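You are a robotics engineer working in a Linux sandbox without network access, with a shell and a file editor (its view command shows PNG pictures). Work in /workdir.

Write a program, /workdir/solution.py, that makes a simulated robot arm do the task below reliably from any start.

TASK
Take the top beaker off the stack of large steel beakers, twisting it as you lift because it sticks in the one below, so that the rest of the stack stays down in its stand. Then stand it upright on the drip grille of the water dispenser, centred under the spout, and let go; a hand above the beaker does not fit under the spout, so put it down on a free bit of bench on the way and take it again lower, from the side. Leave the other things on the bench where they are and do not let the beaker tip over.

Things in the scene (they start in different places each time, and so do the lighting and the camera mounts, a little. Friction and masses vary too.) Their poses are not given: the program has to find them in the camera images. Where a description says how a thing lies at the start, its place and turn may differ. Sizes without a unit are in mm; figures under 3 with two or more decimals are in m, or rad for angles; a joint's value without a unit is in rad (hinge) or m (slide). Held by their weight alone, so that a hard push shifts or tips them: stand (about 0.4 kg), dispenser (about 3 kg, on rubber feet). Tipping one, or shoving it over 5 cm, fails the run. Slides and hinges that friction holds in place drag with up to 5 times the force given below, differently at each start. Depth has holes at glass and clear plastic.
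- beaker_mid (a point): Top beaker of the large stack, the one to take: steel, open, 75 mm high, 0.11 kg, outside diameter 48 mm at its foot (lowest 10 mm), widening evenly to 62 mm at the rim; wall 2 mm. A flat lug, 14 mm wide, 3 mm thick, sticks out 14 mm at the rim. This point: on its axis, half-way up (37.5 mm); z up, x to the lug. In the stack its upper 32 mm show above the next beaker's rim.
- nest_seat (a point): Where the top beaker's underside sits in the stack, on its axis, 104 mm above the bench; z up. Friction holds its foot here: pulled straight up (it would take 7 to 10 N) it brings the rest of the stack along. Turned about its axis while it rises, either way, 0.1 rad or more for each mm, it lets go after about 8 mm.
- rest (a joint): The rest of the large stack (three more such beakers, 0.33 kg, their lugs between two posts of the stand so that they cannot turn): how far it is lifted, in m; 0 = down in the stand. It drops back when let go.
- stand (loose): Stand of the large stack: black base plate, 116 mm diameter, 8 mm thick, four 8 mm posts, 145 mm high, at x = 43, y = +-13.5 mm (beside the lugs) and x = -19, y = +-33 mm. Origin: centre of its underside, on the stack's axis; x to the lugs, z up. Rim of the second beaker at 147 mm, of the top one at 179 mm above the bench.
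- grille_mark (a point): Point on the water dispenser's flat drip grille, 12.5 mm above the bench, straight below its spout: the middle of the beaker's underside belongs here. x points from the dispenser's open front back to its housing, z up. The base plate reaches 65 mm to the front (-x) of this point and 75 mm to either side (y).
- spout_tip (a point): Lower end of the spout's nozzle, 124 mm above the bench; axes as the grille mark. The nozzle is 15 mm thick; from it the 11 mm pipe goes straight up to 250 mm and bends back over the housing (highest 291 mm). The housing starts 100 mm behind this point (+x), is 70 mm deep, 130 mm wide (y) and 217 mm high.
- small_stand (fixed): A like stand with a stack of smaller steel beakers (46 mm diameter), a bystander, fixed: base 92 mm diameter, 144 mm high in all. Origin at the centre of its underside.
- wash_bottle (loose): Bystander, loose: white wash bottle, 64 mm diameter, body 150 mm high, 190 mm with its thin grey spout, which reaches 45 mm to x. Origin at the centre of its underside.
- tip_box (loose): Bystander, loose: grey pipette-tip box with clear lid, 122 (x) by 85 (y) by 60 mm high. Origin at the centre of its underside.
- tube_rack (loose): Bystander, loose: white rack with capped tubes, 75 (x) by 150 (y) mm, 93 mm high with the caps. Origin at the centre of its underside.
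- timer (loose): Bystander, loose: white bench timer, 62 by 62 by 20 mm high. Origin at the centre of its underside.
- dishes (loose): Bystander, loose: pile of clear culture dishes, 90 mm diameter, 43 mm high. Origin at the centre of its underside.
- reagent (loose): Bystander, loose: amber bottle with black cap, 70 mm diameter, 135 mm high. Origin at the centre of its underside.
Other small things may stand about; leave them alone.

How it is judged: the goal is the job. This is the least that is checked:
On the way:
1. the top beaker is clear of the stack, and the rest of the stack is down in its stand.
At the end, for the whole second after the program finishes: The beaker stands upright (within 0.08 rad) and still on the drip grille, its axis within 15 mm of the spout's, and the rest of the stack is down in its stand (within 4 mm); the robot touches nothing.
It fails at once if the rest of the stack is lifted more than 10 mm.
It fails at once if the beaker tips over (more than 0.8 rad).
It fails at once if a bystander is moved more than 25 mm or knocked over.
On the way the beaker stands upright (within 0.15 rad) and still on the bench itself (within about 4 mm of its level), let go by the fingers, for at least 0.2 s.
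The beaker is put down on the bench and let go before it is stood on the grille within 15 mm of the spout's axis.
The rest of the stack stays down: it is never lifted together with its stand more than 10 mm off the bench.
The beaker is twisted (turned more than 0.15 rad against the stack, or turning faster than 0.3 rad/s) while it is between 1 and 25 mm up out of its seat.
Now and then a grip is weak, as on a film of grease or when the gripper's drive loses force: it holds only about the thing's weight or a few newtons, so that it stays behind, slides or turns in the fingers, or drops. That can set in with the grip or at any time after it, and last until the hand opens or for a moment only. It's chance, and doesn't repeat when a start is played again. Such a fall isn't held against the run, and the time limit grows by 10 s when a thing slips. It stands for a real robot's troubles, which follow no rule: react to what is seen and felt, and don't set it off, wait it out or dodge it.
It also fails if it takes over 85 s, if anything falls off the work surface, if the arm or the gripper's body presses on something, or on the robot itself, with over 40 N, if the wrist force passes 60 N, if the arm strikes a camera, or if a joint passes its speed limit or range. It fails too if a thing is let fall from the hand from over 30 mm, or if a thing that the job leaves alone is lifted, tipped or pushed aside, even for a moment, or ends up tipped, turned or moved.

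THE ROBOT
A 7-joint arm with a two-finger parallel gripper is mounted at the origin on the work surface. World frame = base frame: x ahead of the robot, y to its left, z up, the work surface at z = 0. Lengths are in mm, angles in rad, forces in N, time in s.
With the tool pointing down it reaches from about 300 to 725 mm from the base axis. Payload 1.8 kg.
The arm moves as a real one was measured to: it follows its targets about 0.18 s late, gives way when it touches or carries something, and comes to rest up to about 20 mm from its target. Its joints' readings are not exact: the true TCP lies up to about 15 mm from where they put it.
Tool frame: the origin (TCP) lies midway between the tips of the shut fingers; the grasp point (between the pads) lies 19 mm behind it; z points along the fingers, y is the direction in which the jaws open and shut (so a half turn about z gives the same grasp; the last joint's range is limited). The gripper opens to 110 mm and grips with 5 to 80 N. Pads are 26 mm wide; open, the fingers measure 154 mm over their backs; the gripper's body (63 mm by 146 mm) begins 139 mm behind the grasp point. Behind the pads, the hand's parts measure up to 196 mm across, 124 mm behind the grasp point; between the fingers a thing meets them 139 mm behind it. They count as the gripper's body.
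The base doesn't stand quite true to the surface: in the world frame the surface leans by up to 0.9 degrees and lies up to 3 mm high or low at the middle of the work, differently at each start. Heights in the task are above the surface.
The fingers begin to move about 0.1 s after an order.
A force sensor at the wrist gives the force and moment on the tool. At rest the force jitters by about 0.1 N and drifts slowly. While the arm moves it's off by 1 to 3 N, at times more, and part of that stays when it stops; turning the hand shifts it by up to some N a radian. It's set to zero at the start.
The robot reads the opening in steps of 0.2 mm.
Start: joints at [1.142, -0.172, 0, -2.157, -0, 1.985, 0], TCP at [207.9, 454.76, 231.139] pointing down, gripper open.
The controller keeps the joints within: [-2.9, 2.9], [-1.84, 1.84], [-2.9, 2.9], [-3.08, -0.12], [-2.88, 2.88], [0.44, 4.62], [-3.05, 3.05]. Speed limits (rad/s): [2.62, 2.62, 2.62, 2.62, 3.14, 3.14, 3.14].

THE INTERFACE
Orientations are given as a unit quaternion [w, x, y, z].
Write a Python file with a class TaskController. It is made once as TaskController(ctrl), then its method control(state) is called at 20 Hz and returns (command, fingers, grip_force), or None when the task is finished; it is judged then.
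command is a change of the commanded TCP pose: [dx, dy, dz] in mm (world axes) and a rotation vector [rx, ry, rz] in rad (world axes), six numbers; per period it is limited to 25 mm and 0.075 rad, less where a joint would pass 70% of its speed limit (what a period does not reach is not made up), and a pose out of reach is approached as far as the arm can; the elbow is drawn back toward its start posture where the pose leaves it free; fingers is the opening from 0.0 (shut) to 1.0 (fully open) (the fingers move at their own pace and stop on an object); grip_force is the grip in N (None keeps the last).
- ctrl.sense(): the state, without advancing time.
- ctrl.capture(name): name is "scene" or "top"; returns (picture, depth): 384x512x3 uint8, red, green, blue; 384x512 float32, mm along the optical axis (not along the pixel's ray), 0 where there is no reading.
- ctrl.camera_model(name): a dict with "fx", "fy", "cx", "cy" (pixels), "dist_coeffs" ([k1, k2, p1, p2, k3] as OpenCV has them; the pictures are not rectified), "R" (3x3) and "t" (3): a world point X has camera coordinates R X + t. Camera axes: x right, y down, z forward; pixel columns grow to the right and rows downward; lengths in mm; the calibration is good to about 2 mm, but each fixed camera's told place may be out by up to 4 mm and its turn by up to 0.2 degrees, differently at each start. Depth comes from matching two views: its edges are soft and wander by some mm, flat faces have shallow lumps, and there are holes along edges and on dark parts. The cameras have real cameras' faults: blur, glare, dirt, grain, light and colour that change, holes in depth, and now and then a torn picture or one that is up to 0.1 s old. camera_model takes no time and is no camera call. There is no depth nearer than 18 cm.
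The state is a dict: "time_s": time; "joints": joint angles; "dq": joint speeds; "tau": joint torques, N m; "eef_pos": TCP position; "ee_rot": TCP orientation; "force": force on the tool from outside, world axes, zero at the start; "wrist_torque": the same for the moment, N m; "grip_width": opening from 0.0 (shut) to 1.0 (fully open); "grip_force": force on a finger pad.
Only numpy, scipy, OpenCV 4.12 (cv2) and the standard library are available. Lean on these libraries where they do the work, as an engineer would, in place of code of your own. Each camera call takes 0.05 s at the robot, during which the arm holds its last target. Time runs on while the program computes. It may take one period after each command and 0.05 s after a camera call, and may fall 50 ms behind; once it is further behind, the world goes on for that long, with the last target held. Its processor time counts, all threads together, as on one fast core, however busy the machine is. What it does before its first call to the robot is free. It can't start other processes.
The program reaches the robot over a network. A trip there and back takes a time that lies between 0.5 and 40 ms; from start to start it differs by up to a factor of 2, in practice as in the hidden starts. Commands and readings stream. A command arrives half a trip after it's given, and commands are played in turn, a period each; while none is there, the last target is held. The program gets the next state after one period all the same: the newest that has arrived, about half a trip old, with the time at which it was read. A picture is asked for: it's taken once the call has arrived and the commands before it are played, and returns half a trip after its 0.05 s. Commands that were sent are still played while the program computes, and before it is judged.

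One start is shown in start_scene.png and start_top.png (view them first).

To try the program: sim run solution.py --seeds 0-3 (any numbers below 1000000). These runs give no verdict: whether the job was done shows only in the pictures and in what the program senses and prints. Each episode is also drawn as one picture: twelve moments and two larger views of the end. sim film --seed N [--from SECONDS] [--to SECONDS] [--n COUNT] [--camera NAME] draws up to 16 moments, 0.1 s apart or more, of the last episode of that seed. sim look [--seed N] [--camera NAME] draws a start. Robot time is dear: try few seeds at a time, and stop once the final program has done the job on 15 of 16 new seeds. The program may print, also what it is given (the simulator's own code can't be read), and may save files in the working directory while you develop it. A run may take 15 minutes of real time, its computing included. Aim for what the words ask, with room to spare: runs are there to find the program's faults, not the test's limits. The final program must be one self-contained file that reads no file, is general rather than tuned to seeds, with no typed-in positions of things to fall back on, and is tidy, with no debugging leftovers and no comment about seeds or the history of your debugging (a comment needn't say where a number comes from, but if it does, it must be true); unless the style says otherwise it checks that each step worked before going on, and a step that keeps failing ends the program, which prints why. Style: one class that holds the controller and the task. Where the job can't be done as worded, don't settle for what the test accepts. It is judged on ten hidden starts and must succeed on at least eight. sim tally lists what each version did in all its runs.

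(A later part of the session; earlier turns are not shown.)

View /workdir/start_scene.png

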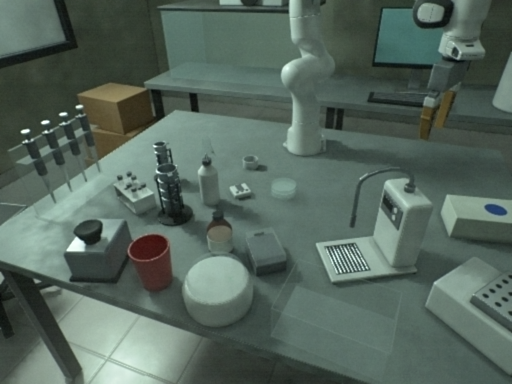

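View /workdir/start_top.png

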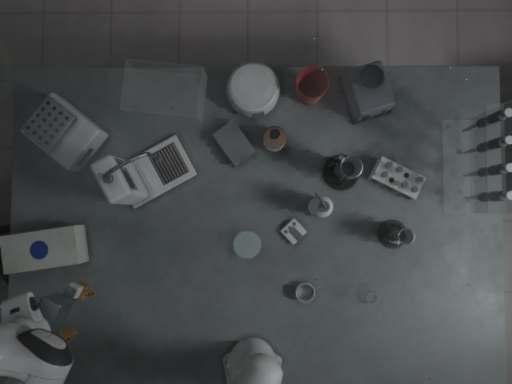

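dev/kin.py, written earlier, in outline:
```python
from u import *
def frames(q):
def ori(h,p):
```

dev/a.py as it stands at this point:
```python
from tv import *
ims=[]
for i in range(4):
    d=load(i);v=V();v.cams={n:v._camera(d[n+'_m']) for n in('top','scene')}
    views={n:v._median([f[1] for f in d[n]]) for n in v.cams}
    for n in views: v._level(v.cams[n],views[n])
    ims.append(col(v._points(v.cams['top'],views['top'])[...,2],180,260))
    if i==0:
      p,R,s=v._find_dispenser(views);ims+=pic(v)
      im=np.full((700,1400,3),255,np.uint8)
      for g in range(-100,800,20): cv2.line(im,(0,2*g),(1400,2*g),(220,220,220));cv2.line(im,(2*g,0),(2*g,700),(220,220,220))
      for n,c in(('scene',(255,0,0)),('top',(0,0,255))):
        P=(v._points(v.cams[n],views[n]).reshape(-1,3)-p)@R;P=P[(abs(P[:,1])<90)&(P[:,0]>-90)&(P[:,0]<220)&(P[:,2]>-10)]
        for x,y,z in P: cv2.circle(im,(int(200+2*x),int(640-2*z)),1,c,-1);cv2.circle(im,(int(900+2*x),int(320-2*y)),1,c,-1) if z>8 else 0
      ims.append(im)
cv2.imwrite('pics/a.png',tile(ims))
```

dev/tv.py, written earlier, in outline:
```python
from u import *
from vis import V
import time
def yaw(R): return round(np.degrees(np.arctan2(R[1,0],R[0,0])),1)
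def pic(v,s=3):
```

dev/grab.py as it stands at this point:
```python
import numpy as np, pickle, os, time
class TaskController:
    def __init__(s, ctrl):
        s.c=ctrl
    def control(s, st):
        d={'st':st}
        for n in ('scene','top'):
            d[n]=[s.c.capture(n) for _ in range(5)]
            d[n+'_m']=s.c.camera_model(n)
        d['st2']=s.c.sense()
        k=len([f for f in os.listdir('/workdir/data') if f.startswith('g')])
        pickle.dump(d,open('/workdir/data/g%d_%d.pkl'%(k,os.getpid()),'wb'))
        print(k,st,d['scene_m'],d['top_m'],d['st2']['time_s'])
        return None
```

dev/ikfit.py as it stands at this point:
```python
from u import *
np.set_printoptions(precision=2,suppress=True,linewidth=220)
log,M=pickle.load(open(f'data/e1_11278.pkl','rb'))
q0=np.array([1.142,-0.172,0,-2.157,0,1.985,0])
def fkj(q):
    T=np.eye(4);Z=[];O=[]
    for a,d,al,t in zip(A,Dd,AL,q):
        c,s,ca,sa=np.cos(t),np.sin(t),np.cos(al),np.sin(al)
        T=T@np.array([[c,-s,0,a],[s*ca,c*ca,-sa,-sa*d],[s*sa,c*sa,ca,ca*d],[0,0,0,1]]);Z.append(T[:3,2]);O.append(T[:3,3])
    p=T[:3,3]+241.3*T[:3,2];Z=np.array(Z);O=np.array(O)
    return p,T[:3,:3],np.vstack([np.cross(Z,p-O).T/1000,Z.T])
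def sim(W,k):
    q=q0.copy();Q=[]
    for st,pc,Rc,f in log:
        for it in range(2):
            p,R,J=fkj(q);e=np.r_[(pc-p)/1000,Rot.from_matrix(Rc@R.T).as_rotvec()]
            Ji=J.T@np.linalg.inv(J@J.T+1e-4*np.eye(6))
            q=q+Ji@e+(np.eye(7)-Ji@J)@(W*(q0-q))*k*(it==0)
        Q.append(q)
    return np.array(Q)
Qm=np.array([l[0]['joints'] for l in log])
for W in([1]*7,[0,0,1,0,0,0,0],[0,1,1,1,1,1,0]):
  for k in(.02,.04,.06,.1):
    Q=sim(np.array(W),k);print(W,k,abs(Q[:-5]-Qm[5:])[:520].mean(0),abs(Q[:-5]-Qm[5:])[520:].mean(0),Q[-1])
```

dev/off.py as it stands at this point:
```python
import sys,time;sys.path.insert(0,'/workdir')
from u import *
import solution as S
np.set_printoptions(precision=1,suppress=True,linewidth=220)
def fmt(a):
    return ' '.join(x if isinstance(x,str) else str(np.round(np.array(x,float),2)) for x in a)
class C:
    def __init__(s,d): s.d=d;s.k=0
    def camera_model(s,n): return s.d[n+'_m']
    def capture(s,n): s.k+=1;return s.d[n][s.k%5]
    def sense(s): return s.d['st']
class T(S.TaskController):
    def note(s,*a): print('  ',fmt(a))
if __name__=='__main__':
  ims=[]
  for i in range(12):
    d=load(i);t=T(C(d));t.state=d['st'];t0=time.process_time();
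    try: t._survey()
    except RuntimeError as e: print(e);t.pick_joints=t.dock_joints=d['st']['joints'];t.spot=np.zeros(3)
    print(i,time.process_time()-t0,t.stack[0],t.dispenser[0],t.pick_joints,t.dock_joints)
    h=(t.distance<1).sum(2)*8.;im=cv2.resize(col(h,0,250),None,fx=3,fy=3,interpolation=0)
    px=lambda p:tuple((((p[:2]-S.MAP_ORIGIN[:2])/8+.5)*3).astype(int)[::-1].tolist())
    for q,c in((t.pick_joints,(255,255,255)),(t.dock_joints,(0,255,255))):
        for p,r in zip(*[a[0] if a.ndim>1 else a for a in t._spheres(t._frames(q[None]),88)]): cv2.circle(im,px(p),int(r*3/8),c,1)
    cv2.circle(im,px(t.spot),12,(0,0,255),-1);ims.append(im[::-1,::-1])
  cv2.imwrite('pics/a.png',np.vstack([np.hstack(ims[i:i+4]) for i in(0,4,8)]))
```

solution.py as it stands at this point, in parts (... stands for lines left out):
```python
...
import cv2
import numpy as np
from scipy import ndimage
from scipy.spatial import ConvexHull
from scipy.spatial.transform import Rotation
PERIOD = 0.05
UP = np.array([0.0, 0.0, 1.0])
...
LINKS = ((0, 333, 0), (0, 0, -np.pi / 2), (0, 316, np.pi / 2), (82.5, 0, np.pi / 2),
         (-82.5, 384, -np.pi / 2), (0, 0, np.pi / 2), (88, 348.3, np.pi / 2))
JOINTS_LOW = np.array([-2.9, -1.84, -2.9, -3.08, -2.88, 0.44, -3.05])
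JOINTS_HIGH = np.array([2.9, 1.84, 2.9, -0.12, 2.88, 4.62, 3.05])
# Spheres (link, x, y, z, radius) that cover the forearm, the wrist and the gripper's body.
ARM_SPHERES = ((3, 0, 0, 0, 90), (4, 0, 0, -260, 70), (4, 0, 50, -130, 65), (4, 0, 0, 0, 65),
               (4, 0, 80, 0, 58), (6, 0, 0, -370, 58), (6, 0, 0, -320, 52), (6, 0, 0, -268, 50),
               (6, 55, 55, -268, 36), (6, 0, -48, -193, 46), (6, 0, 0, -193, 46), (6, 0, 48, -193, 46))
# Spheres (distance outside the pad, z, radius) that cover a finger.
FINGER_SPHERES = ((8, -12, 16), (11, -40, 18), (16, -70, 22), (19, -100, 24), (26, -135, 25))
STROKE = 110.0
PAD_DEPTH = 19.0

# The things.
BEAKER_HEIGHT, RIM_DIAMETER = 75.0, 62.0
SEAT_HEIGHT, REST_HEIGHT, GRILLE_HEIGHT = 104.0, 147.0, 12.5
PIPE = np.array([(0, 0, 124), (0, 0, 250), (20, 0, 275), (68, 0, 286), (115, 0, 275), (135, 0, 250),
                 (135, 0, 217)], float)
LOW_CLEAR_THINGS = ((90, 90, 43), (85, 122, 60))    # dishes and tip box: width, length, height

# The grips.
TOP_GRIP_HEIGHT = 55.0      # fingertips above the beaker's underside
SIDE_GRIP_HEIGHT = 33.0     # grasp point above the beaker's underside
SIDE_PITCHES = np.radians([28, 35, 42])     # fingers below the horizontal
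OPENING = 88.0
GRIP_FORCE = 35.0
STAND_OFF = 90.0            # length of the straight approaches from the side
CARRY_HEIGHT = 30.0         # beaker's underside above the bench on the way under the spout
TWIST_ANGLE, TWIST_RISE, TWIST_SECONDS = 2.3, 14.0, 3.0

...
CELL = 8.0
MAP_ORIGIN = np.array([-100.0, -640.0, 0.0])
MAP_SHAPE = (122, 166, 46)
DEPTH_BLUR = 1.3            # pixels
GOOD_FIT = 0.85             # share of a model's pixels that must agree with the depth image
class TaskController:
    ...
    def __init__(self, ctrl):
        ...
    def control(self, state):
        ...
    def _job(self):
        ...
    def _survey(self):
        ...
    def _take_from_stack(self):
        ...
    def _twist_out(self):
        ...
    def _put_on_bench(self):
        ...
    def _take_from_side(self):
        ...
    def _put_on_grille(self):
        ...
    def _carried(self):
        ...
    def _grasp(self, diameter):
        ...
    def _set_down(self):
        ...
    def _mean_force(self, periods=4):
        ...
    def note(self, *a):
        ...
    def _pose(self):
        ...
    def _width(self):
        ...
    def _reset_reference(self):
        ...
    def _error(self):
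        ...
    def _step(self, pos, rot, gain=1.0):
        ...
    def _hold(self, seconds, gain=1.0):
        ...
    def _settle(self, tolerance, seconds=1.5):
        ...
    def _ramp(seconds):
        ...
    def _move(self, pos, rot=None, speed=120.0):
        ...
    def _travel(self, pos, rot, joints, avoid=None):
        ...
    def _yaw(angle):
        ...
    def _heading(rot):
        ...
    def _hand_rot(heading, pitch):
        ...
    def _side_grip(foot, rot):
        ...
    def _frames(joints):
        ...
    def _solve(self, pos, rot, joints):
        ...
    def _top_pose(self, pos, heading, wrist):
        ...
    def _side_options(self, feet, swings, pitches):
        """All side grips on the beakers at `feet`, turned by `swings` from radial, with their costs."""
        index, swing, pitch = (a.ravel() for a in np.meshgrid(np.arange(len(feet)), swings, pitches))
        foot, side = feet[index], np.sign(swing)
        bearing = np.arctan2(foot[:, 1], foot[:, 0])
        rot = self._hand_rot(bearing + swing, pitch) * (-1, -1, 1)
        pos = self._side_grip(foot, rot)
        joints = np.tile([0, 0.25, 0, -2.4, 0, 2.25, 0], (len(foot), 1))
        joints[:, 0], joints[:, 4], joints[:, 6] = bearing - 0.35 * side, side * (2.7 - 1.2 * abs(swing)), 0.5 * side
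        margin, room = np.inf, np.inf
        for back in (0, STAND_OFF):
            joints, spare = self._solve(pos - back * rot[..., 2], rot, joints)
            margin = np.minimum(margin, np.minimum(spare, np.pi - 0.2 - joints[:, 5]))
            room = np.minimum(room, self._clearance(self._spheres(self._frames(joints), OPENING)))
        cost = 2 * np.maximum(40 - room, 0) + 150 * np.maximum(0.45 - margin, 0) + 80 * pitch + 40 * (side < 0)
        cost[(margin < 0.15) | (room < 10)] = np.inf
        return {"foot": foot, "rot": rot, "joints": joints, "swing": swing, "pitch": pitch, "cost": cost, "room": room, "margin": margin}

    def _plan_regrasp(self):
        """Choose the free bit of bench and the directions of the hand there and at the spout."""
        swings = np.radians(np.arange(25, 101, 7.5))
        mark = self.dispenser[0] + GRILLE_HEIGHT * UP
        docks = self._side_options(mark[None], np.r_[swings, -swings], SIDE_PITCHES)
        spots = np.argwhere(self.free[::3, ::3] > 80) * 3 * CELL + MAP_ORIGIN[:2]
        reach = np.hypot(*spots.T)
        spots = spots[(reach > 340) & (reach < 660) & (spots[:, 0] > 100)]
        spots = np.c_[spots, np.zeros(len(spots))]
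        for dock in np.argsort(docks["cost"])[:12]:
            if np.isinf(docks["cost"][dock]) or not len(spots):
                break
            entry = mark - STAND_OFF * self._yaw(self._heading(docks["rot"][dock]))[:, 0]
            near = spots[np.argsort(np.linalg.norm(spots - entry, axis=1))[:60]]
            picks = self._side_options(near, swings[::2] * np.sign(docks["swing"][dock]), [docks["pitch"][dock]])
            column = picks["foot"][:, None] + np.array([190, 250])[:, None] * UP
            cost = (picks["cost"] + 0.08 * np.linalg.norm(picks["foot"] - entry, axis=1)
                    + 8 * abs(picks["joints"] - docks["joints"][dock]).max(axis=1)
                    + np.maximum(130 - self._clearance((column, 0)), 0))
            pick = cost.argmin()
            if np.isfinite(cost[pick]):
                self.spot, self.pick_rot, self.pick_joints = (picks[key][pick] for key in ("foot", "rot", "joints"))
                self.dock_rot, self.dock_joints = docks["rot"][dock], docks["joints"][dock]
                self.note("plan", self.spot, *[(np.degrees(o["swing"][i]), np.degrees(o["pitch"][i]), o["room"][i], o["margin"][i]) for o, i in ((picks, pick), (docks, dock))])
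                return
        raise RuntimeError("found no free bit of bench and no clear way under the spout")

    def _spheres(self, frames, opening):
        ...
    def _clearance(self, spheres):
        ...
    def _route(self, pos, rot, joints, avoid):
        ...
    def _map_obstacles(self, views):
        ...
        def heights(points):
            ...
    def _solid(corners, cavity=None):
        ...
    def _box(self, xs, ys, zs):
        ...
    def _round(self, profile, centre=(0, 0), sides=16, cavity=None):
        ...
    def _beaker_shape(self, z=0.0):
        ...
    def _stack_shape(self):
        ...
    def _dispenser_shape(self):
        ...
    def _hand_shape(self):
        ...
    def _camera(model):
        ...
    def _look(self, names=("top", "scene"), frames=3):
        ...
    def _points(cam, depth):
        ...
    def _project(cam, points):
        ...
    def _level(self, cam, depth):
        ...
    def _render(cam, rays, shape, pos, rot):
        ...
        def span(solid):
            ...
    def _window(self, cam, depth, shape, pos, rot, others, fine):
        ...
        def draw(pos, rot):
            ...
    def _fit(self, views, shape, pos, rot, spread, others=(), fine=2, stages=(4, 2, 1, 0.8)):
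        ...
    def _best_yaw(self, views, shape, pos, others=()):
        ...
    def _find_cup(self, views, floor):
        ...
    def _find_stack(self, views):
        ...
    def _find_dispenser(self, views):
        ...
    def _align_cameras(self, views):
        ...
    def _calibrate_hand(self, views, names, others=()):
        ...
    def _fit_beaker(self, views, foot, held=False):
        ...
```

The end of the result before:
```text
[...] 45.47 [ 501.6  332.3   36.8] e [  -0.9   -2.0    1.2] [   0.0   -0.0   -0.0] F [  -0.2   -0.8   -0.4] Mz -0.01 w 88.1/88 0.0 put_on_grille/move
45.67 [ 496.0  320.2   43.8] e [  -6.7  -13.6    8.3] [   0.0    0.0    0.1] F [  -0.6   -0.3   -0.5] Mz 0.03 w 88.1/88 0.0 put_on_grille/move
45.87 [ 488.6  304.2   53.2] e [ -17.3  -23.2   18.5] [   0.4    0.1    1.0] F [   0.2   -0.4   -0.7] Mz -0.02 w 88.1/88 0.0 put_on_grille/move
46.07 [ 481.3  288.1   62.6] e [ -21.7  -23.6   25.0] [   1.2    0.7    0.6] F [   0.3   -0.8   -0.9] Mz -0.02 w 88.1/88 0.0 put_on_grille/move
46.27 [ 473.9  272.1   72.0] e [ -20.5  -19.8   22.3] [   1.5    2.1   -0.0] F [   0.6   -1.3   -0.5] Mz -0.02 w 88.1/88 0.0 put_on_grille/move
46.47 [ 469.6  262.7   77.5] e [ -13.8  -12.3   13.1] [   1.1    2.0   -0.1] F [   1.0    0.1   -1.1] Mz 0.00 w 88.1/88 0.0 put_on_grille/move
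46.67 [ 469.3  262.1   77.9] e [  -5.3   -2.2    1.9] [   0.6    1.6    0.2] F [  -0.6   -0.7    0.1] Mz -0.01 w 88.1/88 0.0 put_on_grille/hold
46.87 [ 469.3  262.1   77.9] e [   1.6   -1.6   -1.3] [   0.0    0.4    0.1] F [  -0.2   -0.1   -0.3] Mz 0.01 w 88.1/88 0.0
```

```bash
cd /workdir; sed -i "s#'/workdir/data/g%d_%d.pkl'%(k,os.getpid())#'/workdir/data/g%d.pkl'%os.getpid()#; s#print(k,st.*#print('pid',os.getpid())#" dev/grab.py; sim run dev/grab.py --seeds 12-47 | awk '/^seed [0-9]+: /{s=$2;sub(":","",s)} /pid/{system("mv data/g"$2".pkl data/s"s".pkl")}'; ls data/s*|wc -l
cat > dev/db.py <<'E'
from kin import *
np.set_printoptions(precision=4,suppress=True)
log,_,_=pickle.load(open('data/r18262.pkl','rb'))
p=np.array([207.9,454.76,231.139]);R=qR(log[0][0]['ee_rot']);C=[]
for l in log[:-1]:
    p=p+l[5][:3];R=Rot.from_rotvec(l[5][3:]).as_matrix()@R;C.append((p,R))
Q=np.array([l[0]['joints'] for l in log]);F=frames(Q);t=F[:,6,:3,3];Z=F[:,:,:3,2]
J=np.concatenate([np.cross(Z,t[:,None]-F[:,:,:3,3])/400,Z],2).transpose(0,2,1)
dq=np.gradient(Q,axis=0)/.05
X=[];Y=[];s=np.zeros(7)
for k in range(4,len(C)):
    s=np.clip(s+(Q[k]-Q[k-1])/.001,-1,1)
    if abs(dq[k]).min()<.004: continue
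    p,R=C[k-3];e=np.r_[(p-t[k])/400,Rot.from_matrix(R@F[k,6,:3,:3].T).as_rotvec()]
    X.append(np.c_[J[k]*s,J[k]*dq[k]]);Y.append(e)
X=np.vstack(X);Y=np.concatenate(Y);c=np.linalg.lstsq(X,Y,rcond=None)[0];print(len(Y)//6,c[:7],c[7:],(Y-X@c).reshape(-1,6).std(0)*400)
E
python3 dev/db.py
```

```text
48
94 [ 0.0026 -0.0053  0.0016  0.0008  0.0115  0.0117  0.0157] [0.0649 0.1703 0.148  0.1247 0.1099 0.1191 0.114 ] [3.6218 2.3285 3.2981 3.5502 3.1994 2.1097]
```

```bash
cd /workdir; cat > dev/db.py <<'E'
from kin import *
from scipy.optimize import least_squares
np.set_printoptions(precision=3,suppress=True)
def get(log,cm):
    p=np.array([207.9,454.76,231.139]);R=Rot.from_quat([0,.8414,.5405,0],scalar_first=True).as_matrix();C=[]
    Q=np.array([l[0]['joints'] for l in log]);F=frames(Q);t=F[:,6,:3,3];Z=F[:,:,:3,2]
    J=np.concatenate([np.cross(Z,t[:,None]-F[:,:,:3,3])/1000,Z],2).transpose(0,2,1)
    dq=np.array([l[0]['dq'] for l in log]);out=[]
    for l in log[:-1]:
        if cm: p=p+l[5][:3];R=Rot.from_rotvec(l[5][3:]).as_matrix()@R;C.append((p,R))
        else: C.append((l[1],l[2]))
    for k in range(4,len(C)):
        if abs(dq[k]).max()>.35 or log[k][0]['grip_force']>0: continue
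        p,R=C[k-3];out.append((J[k],dq[k],np.r_[(p-t[k])/1000,Rot.from_matrix(R@F[k,6,:3,:3].T).as_rotvec()],np.array(log[k][0]['tau'])))
    return out
D=get(pickle.load(open('data/r18262.pkl','rb'))[0],1)+get(pickle.load(open('data/e1_11278.pkl','rb'))[0],0)
D=[d for d in D if (abs(d[1])>.006).sum()>=5];print(len(D))
J=np.array([d[0] for d in D]);dq=np.array([d[1] for d in D]);E=np.array([d[2] for d in D]);w=np.array([1e3]*3+[400]*3)
s=np.tanh(dq/.01)
def r1(x): return (((J@(x[:7]*s+x[7]*dq)[...,None])[...,0]-E)*w).ravel()
def r2(x):
    K=np.diag([40,30,50,25,35,25,10])+J.transpose(0,2,1)@np.diag([750]*3+[15]*3)@J*x[8]
    return (((J@(np.linalg.solve(K,(x[:7]*s)[...,None])+x[7]*dq[...,None]))[...,0]-E)*w).ravel()
print(abs(r1(np.r_[np.zeros(7),.12])).reshape(-1,6).mean(0))
for f,x0 in((r1,np.zeros(8)),(r2,np.r_[np.zeros(8),1])):
    o=least_squares(f,x0,loss='soft_l1');print(o.x,abs(o.fun).reshape(-1,6).mean(0))
E
python3 dev/db.py
python3 - <<'E'
s=open('solution.py').read()
s=s.replace("np.radians([28, 35, 42])  ","np.radians([28, 35, 42, 49])").replace("np.arange(25, 101, 7.5)","np.arange(10, 101, 7.5)")
open('solution.py','w').write(s)
s=open('dev/off.py').read()
s=s.replace("for i in range(12)","for i in range(*map(int,sys.argv[1:3]))").replace("print(i,time.process_time()-t0,t.stack[0],t.dispenser[0],t.pick_joints,t.dock_joints)","print(i,t.stack[0],t.dispenser[0],round(np.degrees(t._heading(t.dispenser[1]))))")
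open('dev/off.py','w').write(s)
E
export OMP_NUM_THREADS=1 OPENBLAS_NUM_THREADS=1; python3 dev/off.py 0 48 | paste - - -
```

```text
240
[4.777 2.586 4.376 4.698 4.971 4.157]
[0.002 0.005 0.002 0.003 0.013 0.011 0.022 0.106] [3.799 2.417 4.139 3.592 2.354 1.275]
[0.293 0.724 0.521 0.89  0.796 0.692 0.367 0.096 0.332] [2.885 1.997 4.864 2.77  2.158 1.616]
   hand [ 0.6  0.8 -1. ] 0.95	   plan [308. 320.   0.] [55.  28.  48.6  0.5] [32.5 28.  45.2  0.4]	0 [530.7 -29.2   0. ] [492.1 317.3   0. ] 97
   hand [-10.5   4.5  -4. ] 0.95	   plan [332. 104.   0.] [100.   42.   36.2   0.6] [62.5 42.  38.3  0.7]	1 [552.3 -96.3   0. ] [504.1 196.9   0. ] 135
   hand [-1.9  0.7 -3.4] 0.95	   plan [332. 296.   0.] [55.  28.  41.8  0.5] [32.5 28.  45.   0.5]	2 [ 553.  -271.1    0. ] [530.3 324.2   0. ] 101
   hand [-5.3 -3.3 -4.8] 0.92	   plan [356. 344.   0.] [55.  28.  41.3  0.6] [32.5 28.  34.   0.6]	3 [ 621.4 -146.3    0. ] [587.4 263.4   0. ] 102
   hand [-8.8 -2.2 -2.1] 0.94	found no free bit of bench and no clear way under the spout	4 [682.3 -91.7   0. ] [536.6 202.7   0. ] 100
   hand [-5.6 -2.6 -1. ] 0.91	   plan [524. 200.   0.] [40.  28.  38.9  0.5] [32.5 28.  40.4  0.6]	5 [ 545.2 -391.6    0. ] [547.5 369.    0. ] 109
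   hand [-10.7  -2.3  -2.7] 0.93	   plan [356. 176.   0.] [85.  42.  42.1  0.6] [85.  42.  37.5  1. ]	6 [ 386.3 -433.9    0. ] [544.  192.9   0. ] 107
   hand [-7.9 -3.  -1.1] 0.94	   plan [236. 320.   0.] [70.  28.  42.8  0.6] [40.  28.  47.   0.4]	7 [ 673.5 -121.     0. ] [461.5 306.    0. ] 107
   hand [-7.6 -1.7 -2.7] 0.94	   plan [380. 224.   0.] [55.  28.  42.4  0.4] [32.5 28.  27.2  0.6]	8 [ 443.1 -383.6    0. ] [571.9 302.5   0. ] 130
   hand [-1.6  0.2 -1.9] 0.96	   plan [404. 176.   0.] [55.  28.  40.5  0.4] [55.  28.  37.1  0.8]	9 [ 470.3 -332.     0. ] [533.1 293.7   0. ] 128
   hand [-4.6  0.5 -3.1] 0.93	   plan [428. 248.   0.] [70.  49.  44.7  0.6] [47.5 49.  40.5  0.4]	10 [525.1   1.3   0. ] [607.7 289.    0. ] 103
   hand [-11.2  -1.2  -1.2] 0.93	   plan [236. 272.   0.] [70.  28.  80.3  0.5] [55.  28.  59.2  0.6]	11 [ 338.3 -307.1    0. ] [407.1 312.    0. ] 99
   hand [-4.1  0.8 -6.6] 0.92	   plan [212. 296.   0.] [70.  28.  45.6  0.5] [62.5 28.  35.6  0.8]	12 [647.4 -92.7   0. ] [489.7 209.    0. ] 104
   hand [-4.9  0.3 -5.6] 0.94	   plan [260. 248.   0.] [70.  28.  44.9  0.5] [40.  28.  40.5  0.5]	13 [ 615.4 -108.4    0. ] [494.8 283.8   0. ] 109
   hand [-9.2 -1.3  0.1] 0.94	   plan [404. 296.   0.] [55.  28.  44.9  0.6] [47.5 28.  35.9  0.7]	14 [ 315.8 -329.3    0. ] [610.8 366.9   0. ] 131
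   hand [-5.3 -0.3  0.5] 0.94	   plan [380. 176.   0.] [85.  42.  43.6  0.7] [70.  42.  41.9  0.8]	15 [ 380.5 -328.7    0. ] [556.4 241.1   0. ] 99
   hand [-7.2 -4.2 -4.1] 0.92	   plan [476. 152.   0.] [55.  35.  44.5  0.5] [55.  35.  41.4  0.7]	16 [ 571.2 -239.1    0. ] [617.9 239.9   0. ] 111
   hand [-12.3   1.4  -1.6] 0.92	   plan [476. 152.   0.] [55.  42.  48.6  0.5] [55.  42.  23.6  0.6]	17 [ 393.5 -308.9    0. ] [624.4 222.1   0. ] 113
   hand [-5.4  0.8 -7.9] 0.92	   plan [452. 152.   0.] [70.  42.  51.8  0.7] [55.  42.  40.2  0.6]	18 [ 344.6 -390.7    0. ] [604.7 220.6   0. ] 101
   hand [-4.7  1.7 -2.3] 0.94	   plan [308. 224.   0.] [70.  28.  51.1  0.5] [55.  28.  53.   0.7]	19 [ 342.5 -419.6    0. ] [457.5 326.8   0. ] 100
   hand [-6.6 -5.  -0.7] 0.92	   plan [308. 176.   0.] [70.  28.  39.9  0.5] [40.  28.  32.5  0.4]	20 [ 375. -300.    0.] [520.7 206.    0. ] 118
did not find the stack		
Traceback (most recent call last):
  File "/workdir/dev/off.py", line 20, in <module>
    print(i,t.stack[0],t.dispenser[0],round(np.degrees(t._heading(t.dispenser[1]))))
            ^^^^^^^
AttributeError: 'T' object has no attribute 'stack'. Did you mean: 'state'?
```

```bash
cd /workdir; cat > dev/a.py <<'E'
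from off import *
d=load(4);t=T(C(d));t.state=d['st']
try:t._survey()
except RuntimeError: pass
sw=np.radians(np.arange(10,101,7.5));o=t._side_options((t.dispenser[0]+[0,0,12.5])[None],np.r_[-sw[::-1],sw],np.radians([28,35,42,49,56]))
np.set_printoptions(precision=2)
print(np.c_[np.degrees(np.r_[-sw[::-1],sw]),o['room'].reshape(-1,5),o['margin'].reshape(-1,5)])
ims=[]
for i in range(12,48):
  d=load(i);t=T(C(d));t.state=d['st'];v=t._look(frames=5)
  for n in v:t._level(t.cams[n],v[n])
  try: t._find_stack(v);t._find_dispenser(v)
  except RuntimeError as e:
    print(i,e,t._find_cup(v,104));ims.append(np.hstack([d['top'][0][0][...,::-1],col(t._points(t.cams['top'],v['top'])[...,2],-20,200)]))
cv2.imwrite('pics/a.png',cv2.resize(np.vstack(ims),None,fx=1.8,fy=1.8,interpolation=0))
E
export OMP_NUM_THREADS=1 OPENBLAS_NUM_THREADS=1; python3 dev/a.py
```

View /workdir/pics/a.png

```text
   hand [-8.8 -2.2 -2.1] 0.94
[[-100.    -43.6   -43.6   -43.6   -43.6   -45.66    0.88    1.03    1.15    1.05    0.93]
 [ -92.5   -44.62  -45.04  -45.02  -43.6   -44.42    1.02    1.15    1.06    0.95    0.85]
 [ -85.    -43.6   -43.6   -43.6   -43.6   -43.6     1.14    1.08    0.97    0.86    0.76]
 [ -77.5   -43.6   -43.6   -43.65  -43.6   -43.6     1.09    0.98    0.87    0.77    0.67]
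 [ -70.    -43.6   -43.6   -43.6   -43.6   -43.6     1.      0.89    0.78    0.68    0.59]
 [ -62.5   -43.6   -43.6   -43.6   -43.6   -43.6     0.87    0.81    0.69    0.59    0.5 ]
 [ -55.    -41.1   -44.35  -43.6   -43.6   -43.6     0.73    0.7     0.61    0.5     0.4 ]
 [ -47.5   -22.6   -28.02  -39.19  -43.6   -45.65    0.59    0.57    0.52    0.4     0.31]
 [ -40.    -22.6   -22.6   -26.79  -40.06  -40.61    0.47    0.46    0.44    0.31    0.22]
 [ -32.5   -23.98  -22.6   -22.6   -25.33  -29.84    0.36    0.37    0.36    0.22    0.12]
 [ -25.    -12.61  -17.06  -18.41  -17.65  -16.93    0.27    0.31    0.28    0.14    0.03]
 [ -17.5    -0.05   -2.05   -6.15   -7.79   -8.41    0.2     0.27    0.17    0.01   -0.06]
 [ -10.     10.23    9.27    7.82    3.62    1.12    0.08    0.1     0.08   -0.11   -0.18]
 [  10.     14.36   14.55   15.48   15.92   19.19    0.08    0.1     0.08   -0.11   -0.18]
 [  17.5     2.37    3.75    5.5     9.7    16.74    0.2     0.27    0.17    0.01   -0.06]
 [  25.    -10.11  -12.35   -5.32    5.93   16.67    0.27    0.31    0.28    0.14    0.03]
 [  32.5   -30.7   -29.48  -16.55   -0.35   14.69    0.36    0.37    0.36    0.22    0.12]
 [  40.    -43.6   -39.1   -20.81   -4.5    13.45    0.47    0.46    0.44    0.31    0.22]
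 [  47.5   -43.6   -39.1   -22.34   -4.85   13.85    0.59    0.57    0.52    0.4     0.31]
 [  55.    -43.6   -37.29  -19.71   -1.9    17.45    0.73    0.7     0.61    0.5     0.4 ]
 [  62.5   -43.6   -38.02  -19.87   -0.17   19.99    0.87    0.81    0.69    0.59    0.5 ]
 [  70.    -43.6   -39.1   -20.64   -0.7    19.56    1.      0.89    0.78    0.68    0.59]
 [  77.5   -43.6   -39.1   -19.53    0.08   19.64    1.09    0.98    0.87    0.77    0.67]
 [  85.    -43.6   -39.1   -22.28   -4.34   14.7     1.14    1.08    0.97    0.86    0.76]
 [  92.5   -45.23  -37.04  -21.81   -4.86   13.45    1.02    1.15    1.06    0.95    0.85]
 [ 100.    -36.37  -29.14  -14.66   -2.32   13.85    0.88    1.03    1.15    1.05    0.93]]
21 did not find the stack [ 501.28 -380.37    0.  ]
```

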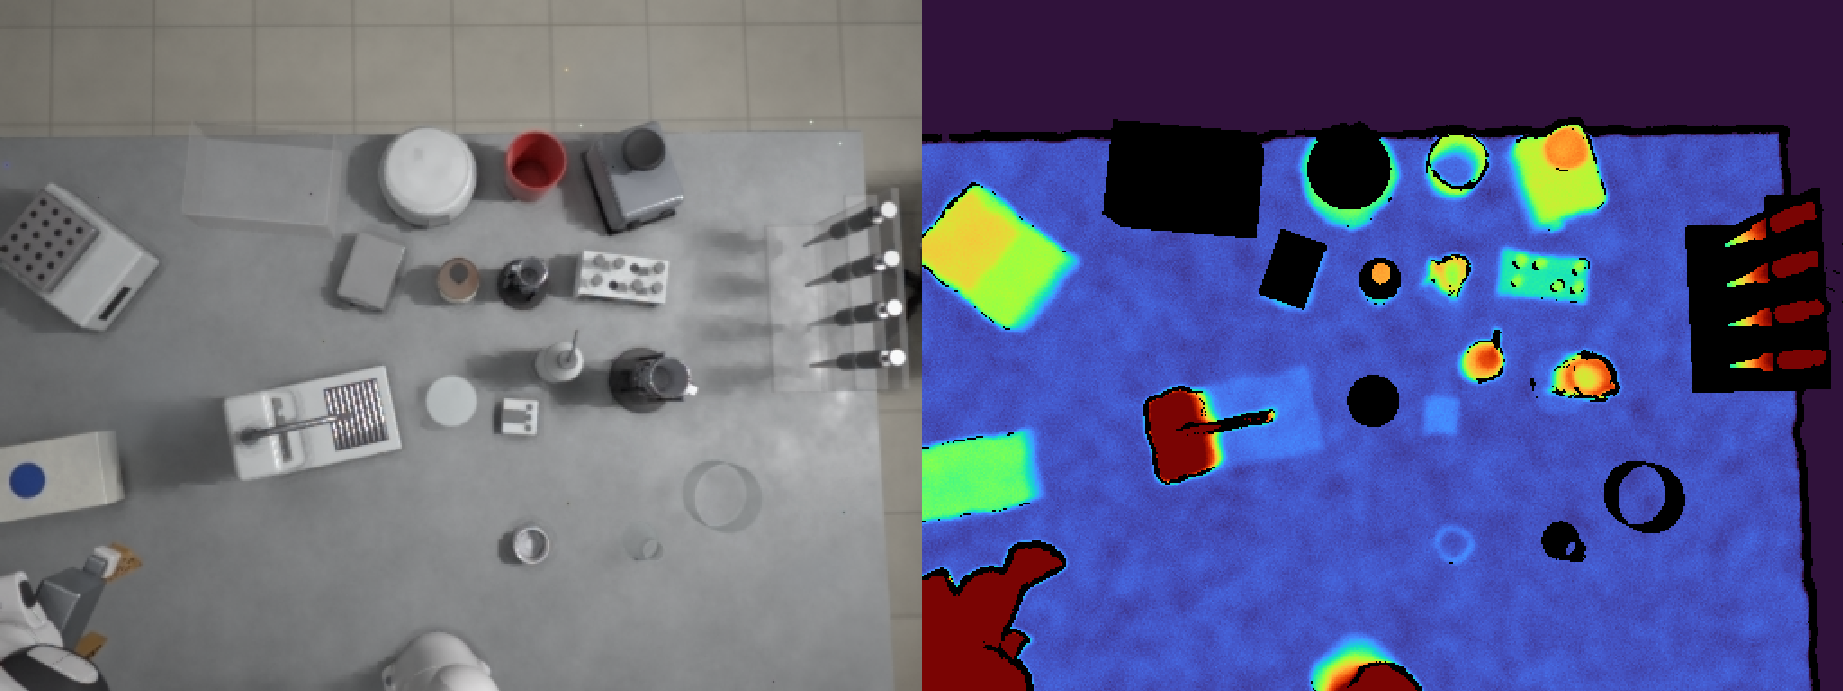

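```bash
cd /workdir; python3 - <<'E'
s=open('solution.py').read()
s=s.replace("(6, 55, 55, -268, 36), (6, 0, -48, -193, 46), (6, 0, 0, -193, 46), (6, 0, 48, -193, 46))","(6, 55, 55, -268, 36),\n               *((6, x, y, z, 18) for x in (-14, 14) for y in (-61, -20, 20, 61) for z in (-170, -216)))")
s=s.replace("((8, -12, 16), (11, -40, 18), (16, -70, 22), (19, -100, 24), (26, -135, 25))","((8, -12, 16), (11, -40, 17), (16, -72, 20), (20, -104, 22), (28, -136, 21))")
s=s.replace("[28, 35, 42, 49]","[28, 35, 42, 49, 56]")
s=s.replace("cost = 2 * np.maximum(40 - room, 0) + 150 * np.maximum(0.45 - margin, 0) + 80 * pitch + 40 * (side < 0)","cost = 0.1 * np.maximum(45 - room, 0) ** 2 + 200 * np.maximum(0.45 - margin, 0) + 110 * pitch ** 2 + 40 * (side < 0)")
open('solution.py','w').write(s)
E
cat > dev/a.py <<'E'
from off import *
import tv
ims=[]
for i in (21,20):
  d=load(i);t=T(C(d));t.state=d['st'];v=t._look(frames=5)
  for n in v:t._level(t.cams[n],v[n])
  top={'top':v['top']};sh=t.stack_shape;p=t._find_cup(v,104);R=np.eye(3)
  def show():
    seen,draw=t._window(t.cams['top'],v['top'],sh,p,R,(),2);b=draw(p,R)[0]
    ims.append(cv2.resize(np.hstack([col(seen,b.min()-10,b.max()),col(b,b.min()-10,b.max()),col(seen-b,-30,30)]),None,fx=4,fy=4,interpolation=0))
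  show();p,R,s=t._fit(top,sh,p,R,(10,10,0,0,0,0),stages=(2,1));print(p,s);R=t._best_yaw(top,sh,p);print(t._heading(R))
  p,R,s=t._fit(top,sh,p,R,(10,10,0,0,0,.3),stages=(1.5,.8));print(p,s,t._heading(R));show()
cv2.imwrite('pics/a.png',tv.tile(ims))
E
export OMP_NUM_THREADS=1 OPENBLAS_NUM_THREADS=1; python3 dev/a.py
```

View /workdir/pics/a.png

```text
[ 498.9 -371.9    0. ] 0.7961783439490446
1.8325957145940461
[ 500.5 -370.3    0. ] 0.842346471127406 1.817151491995229
[ 372.  -303.5    0. ] 0.7174757281553398
2.6179938779914944
[ 375.3 -300.6    0. ] 0.9915730337078652 2.6375985070117522
```

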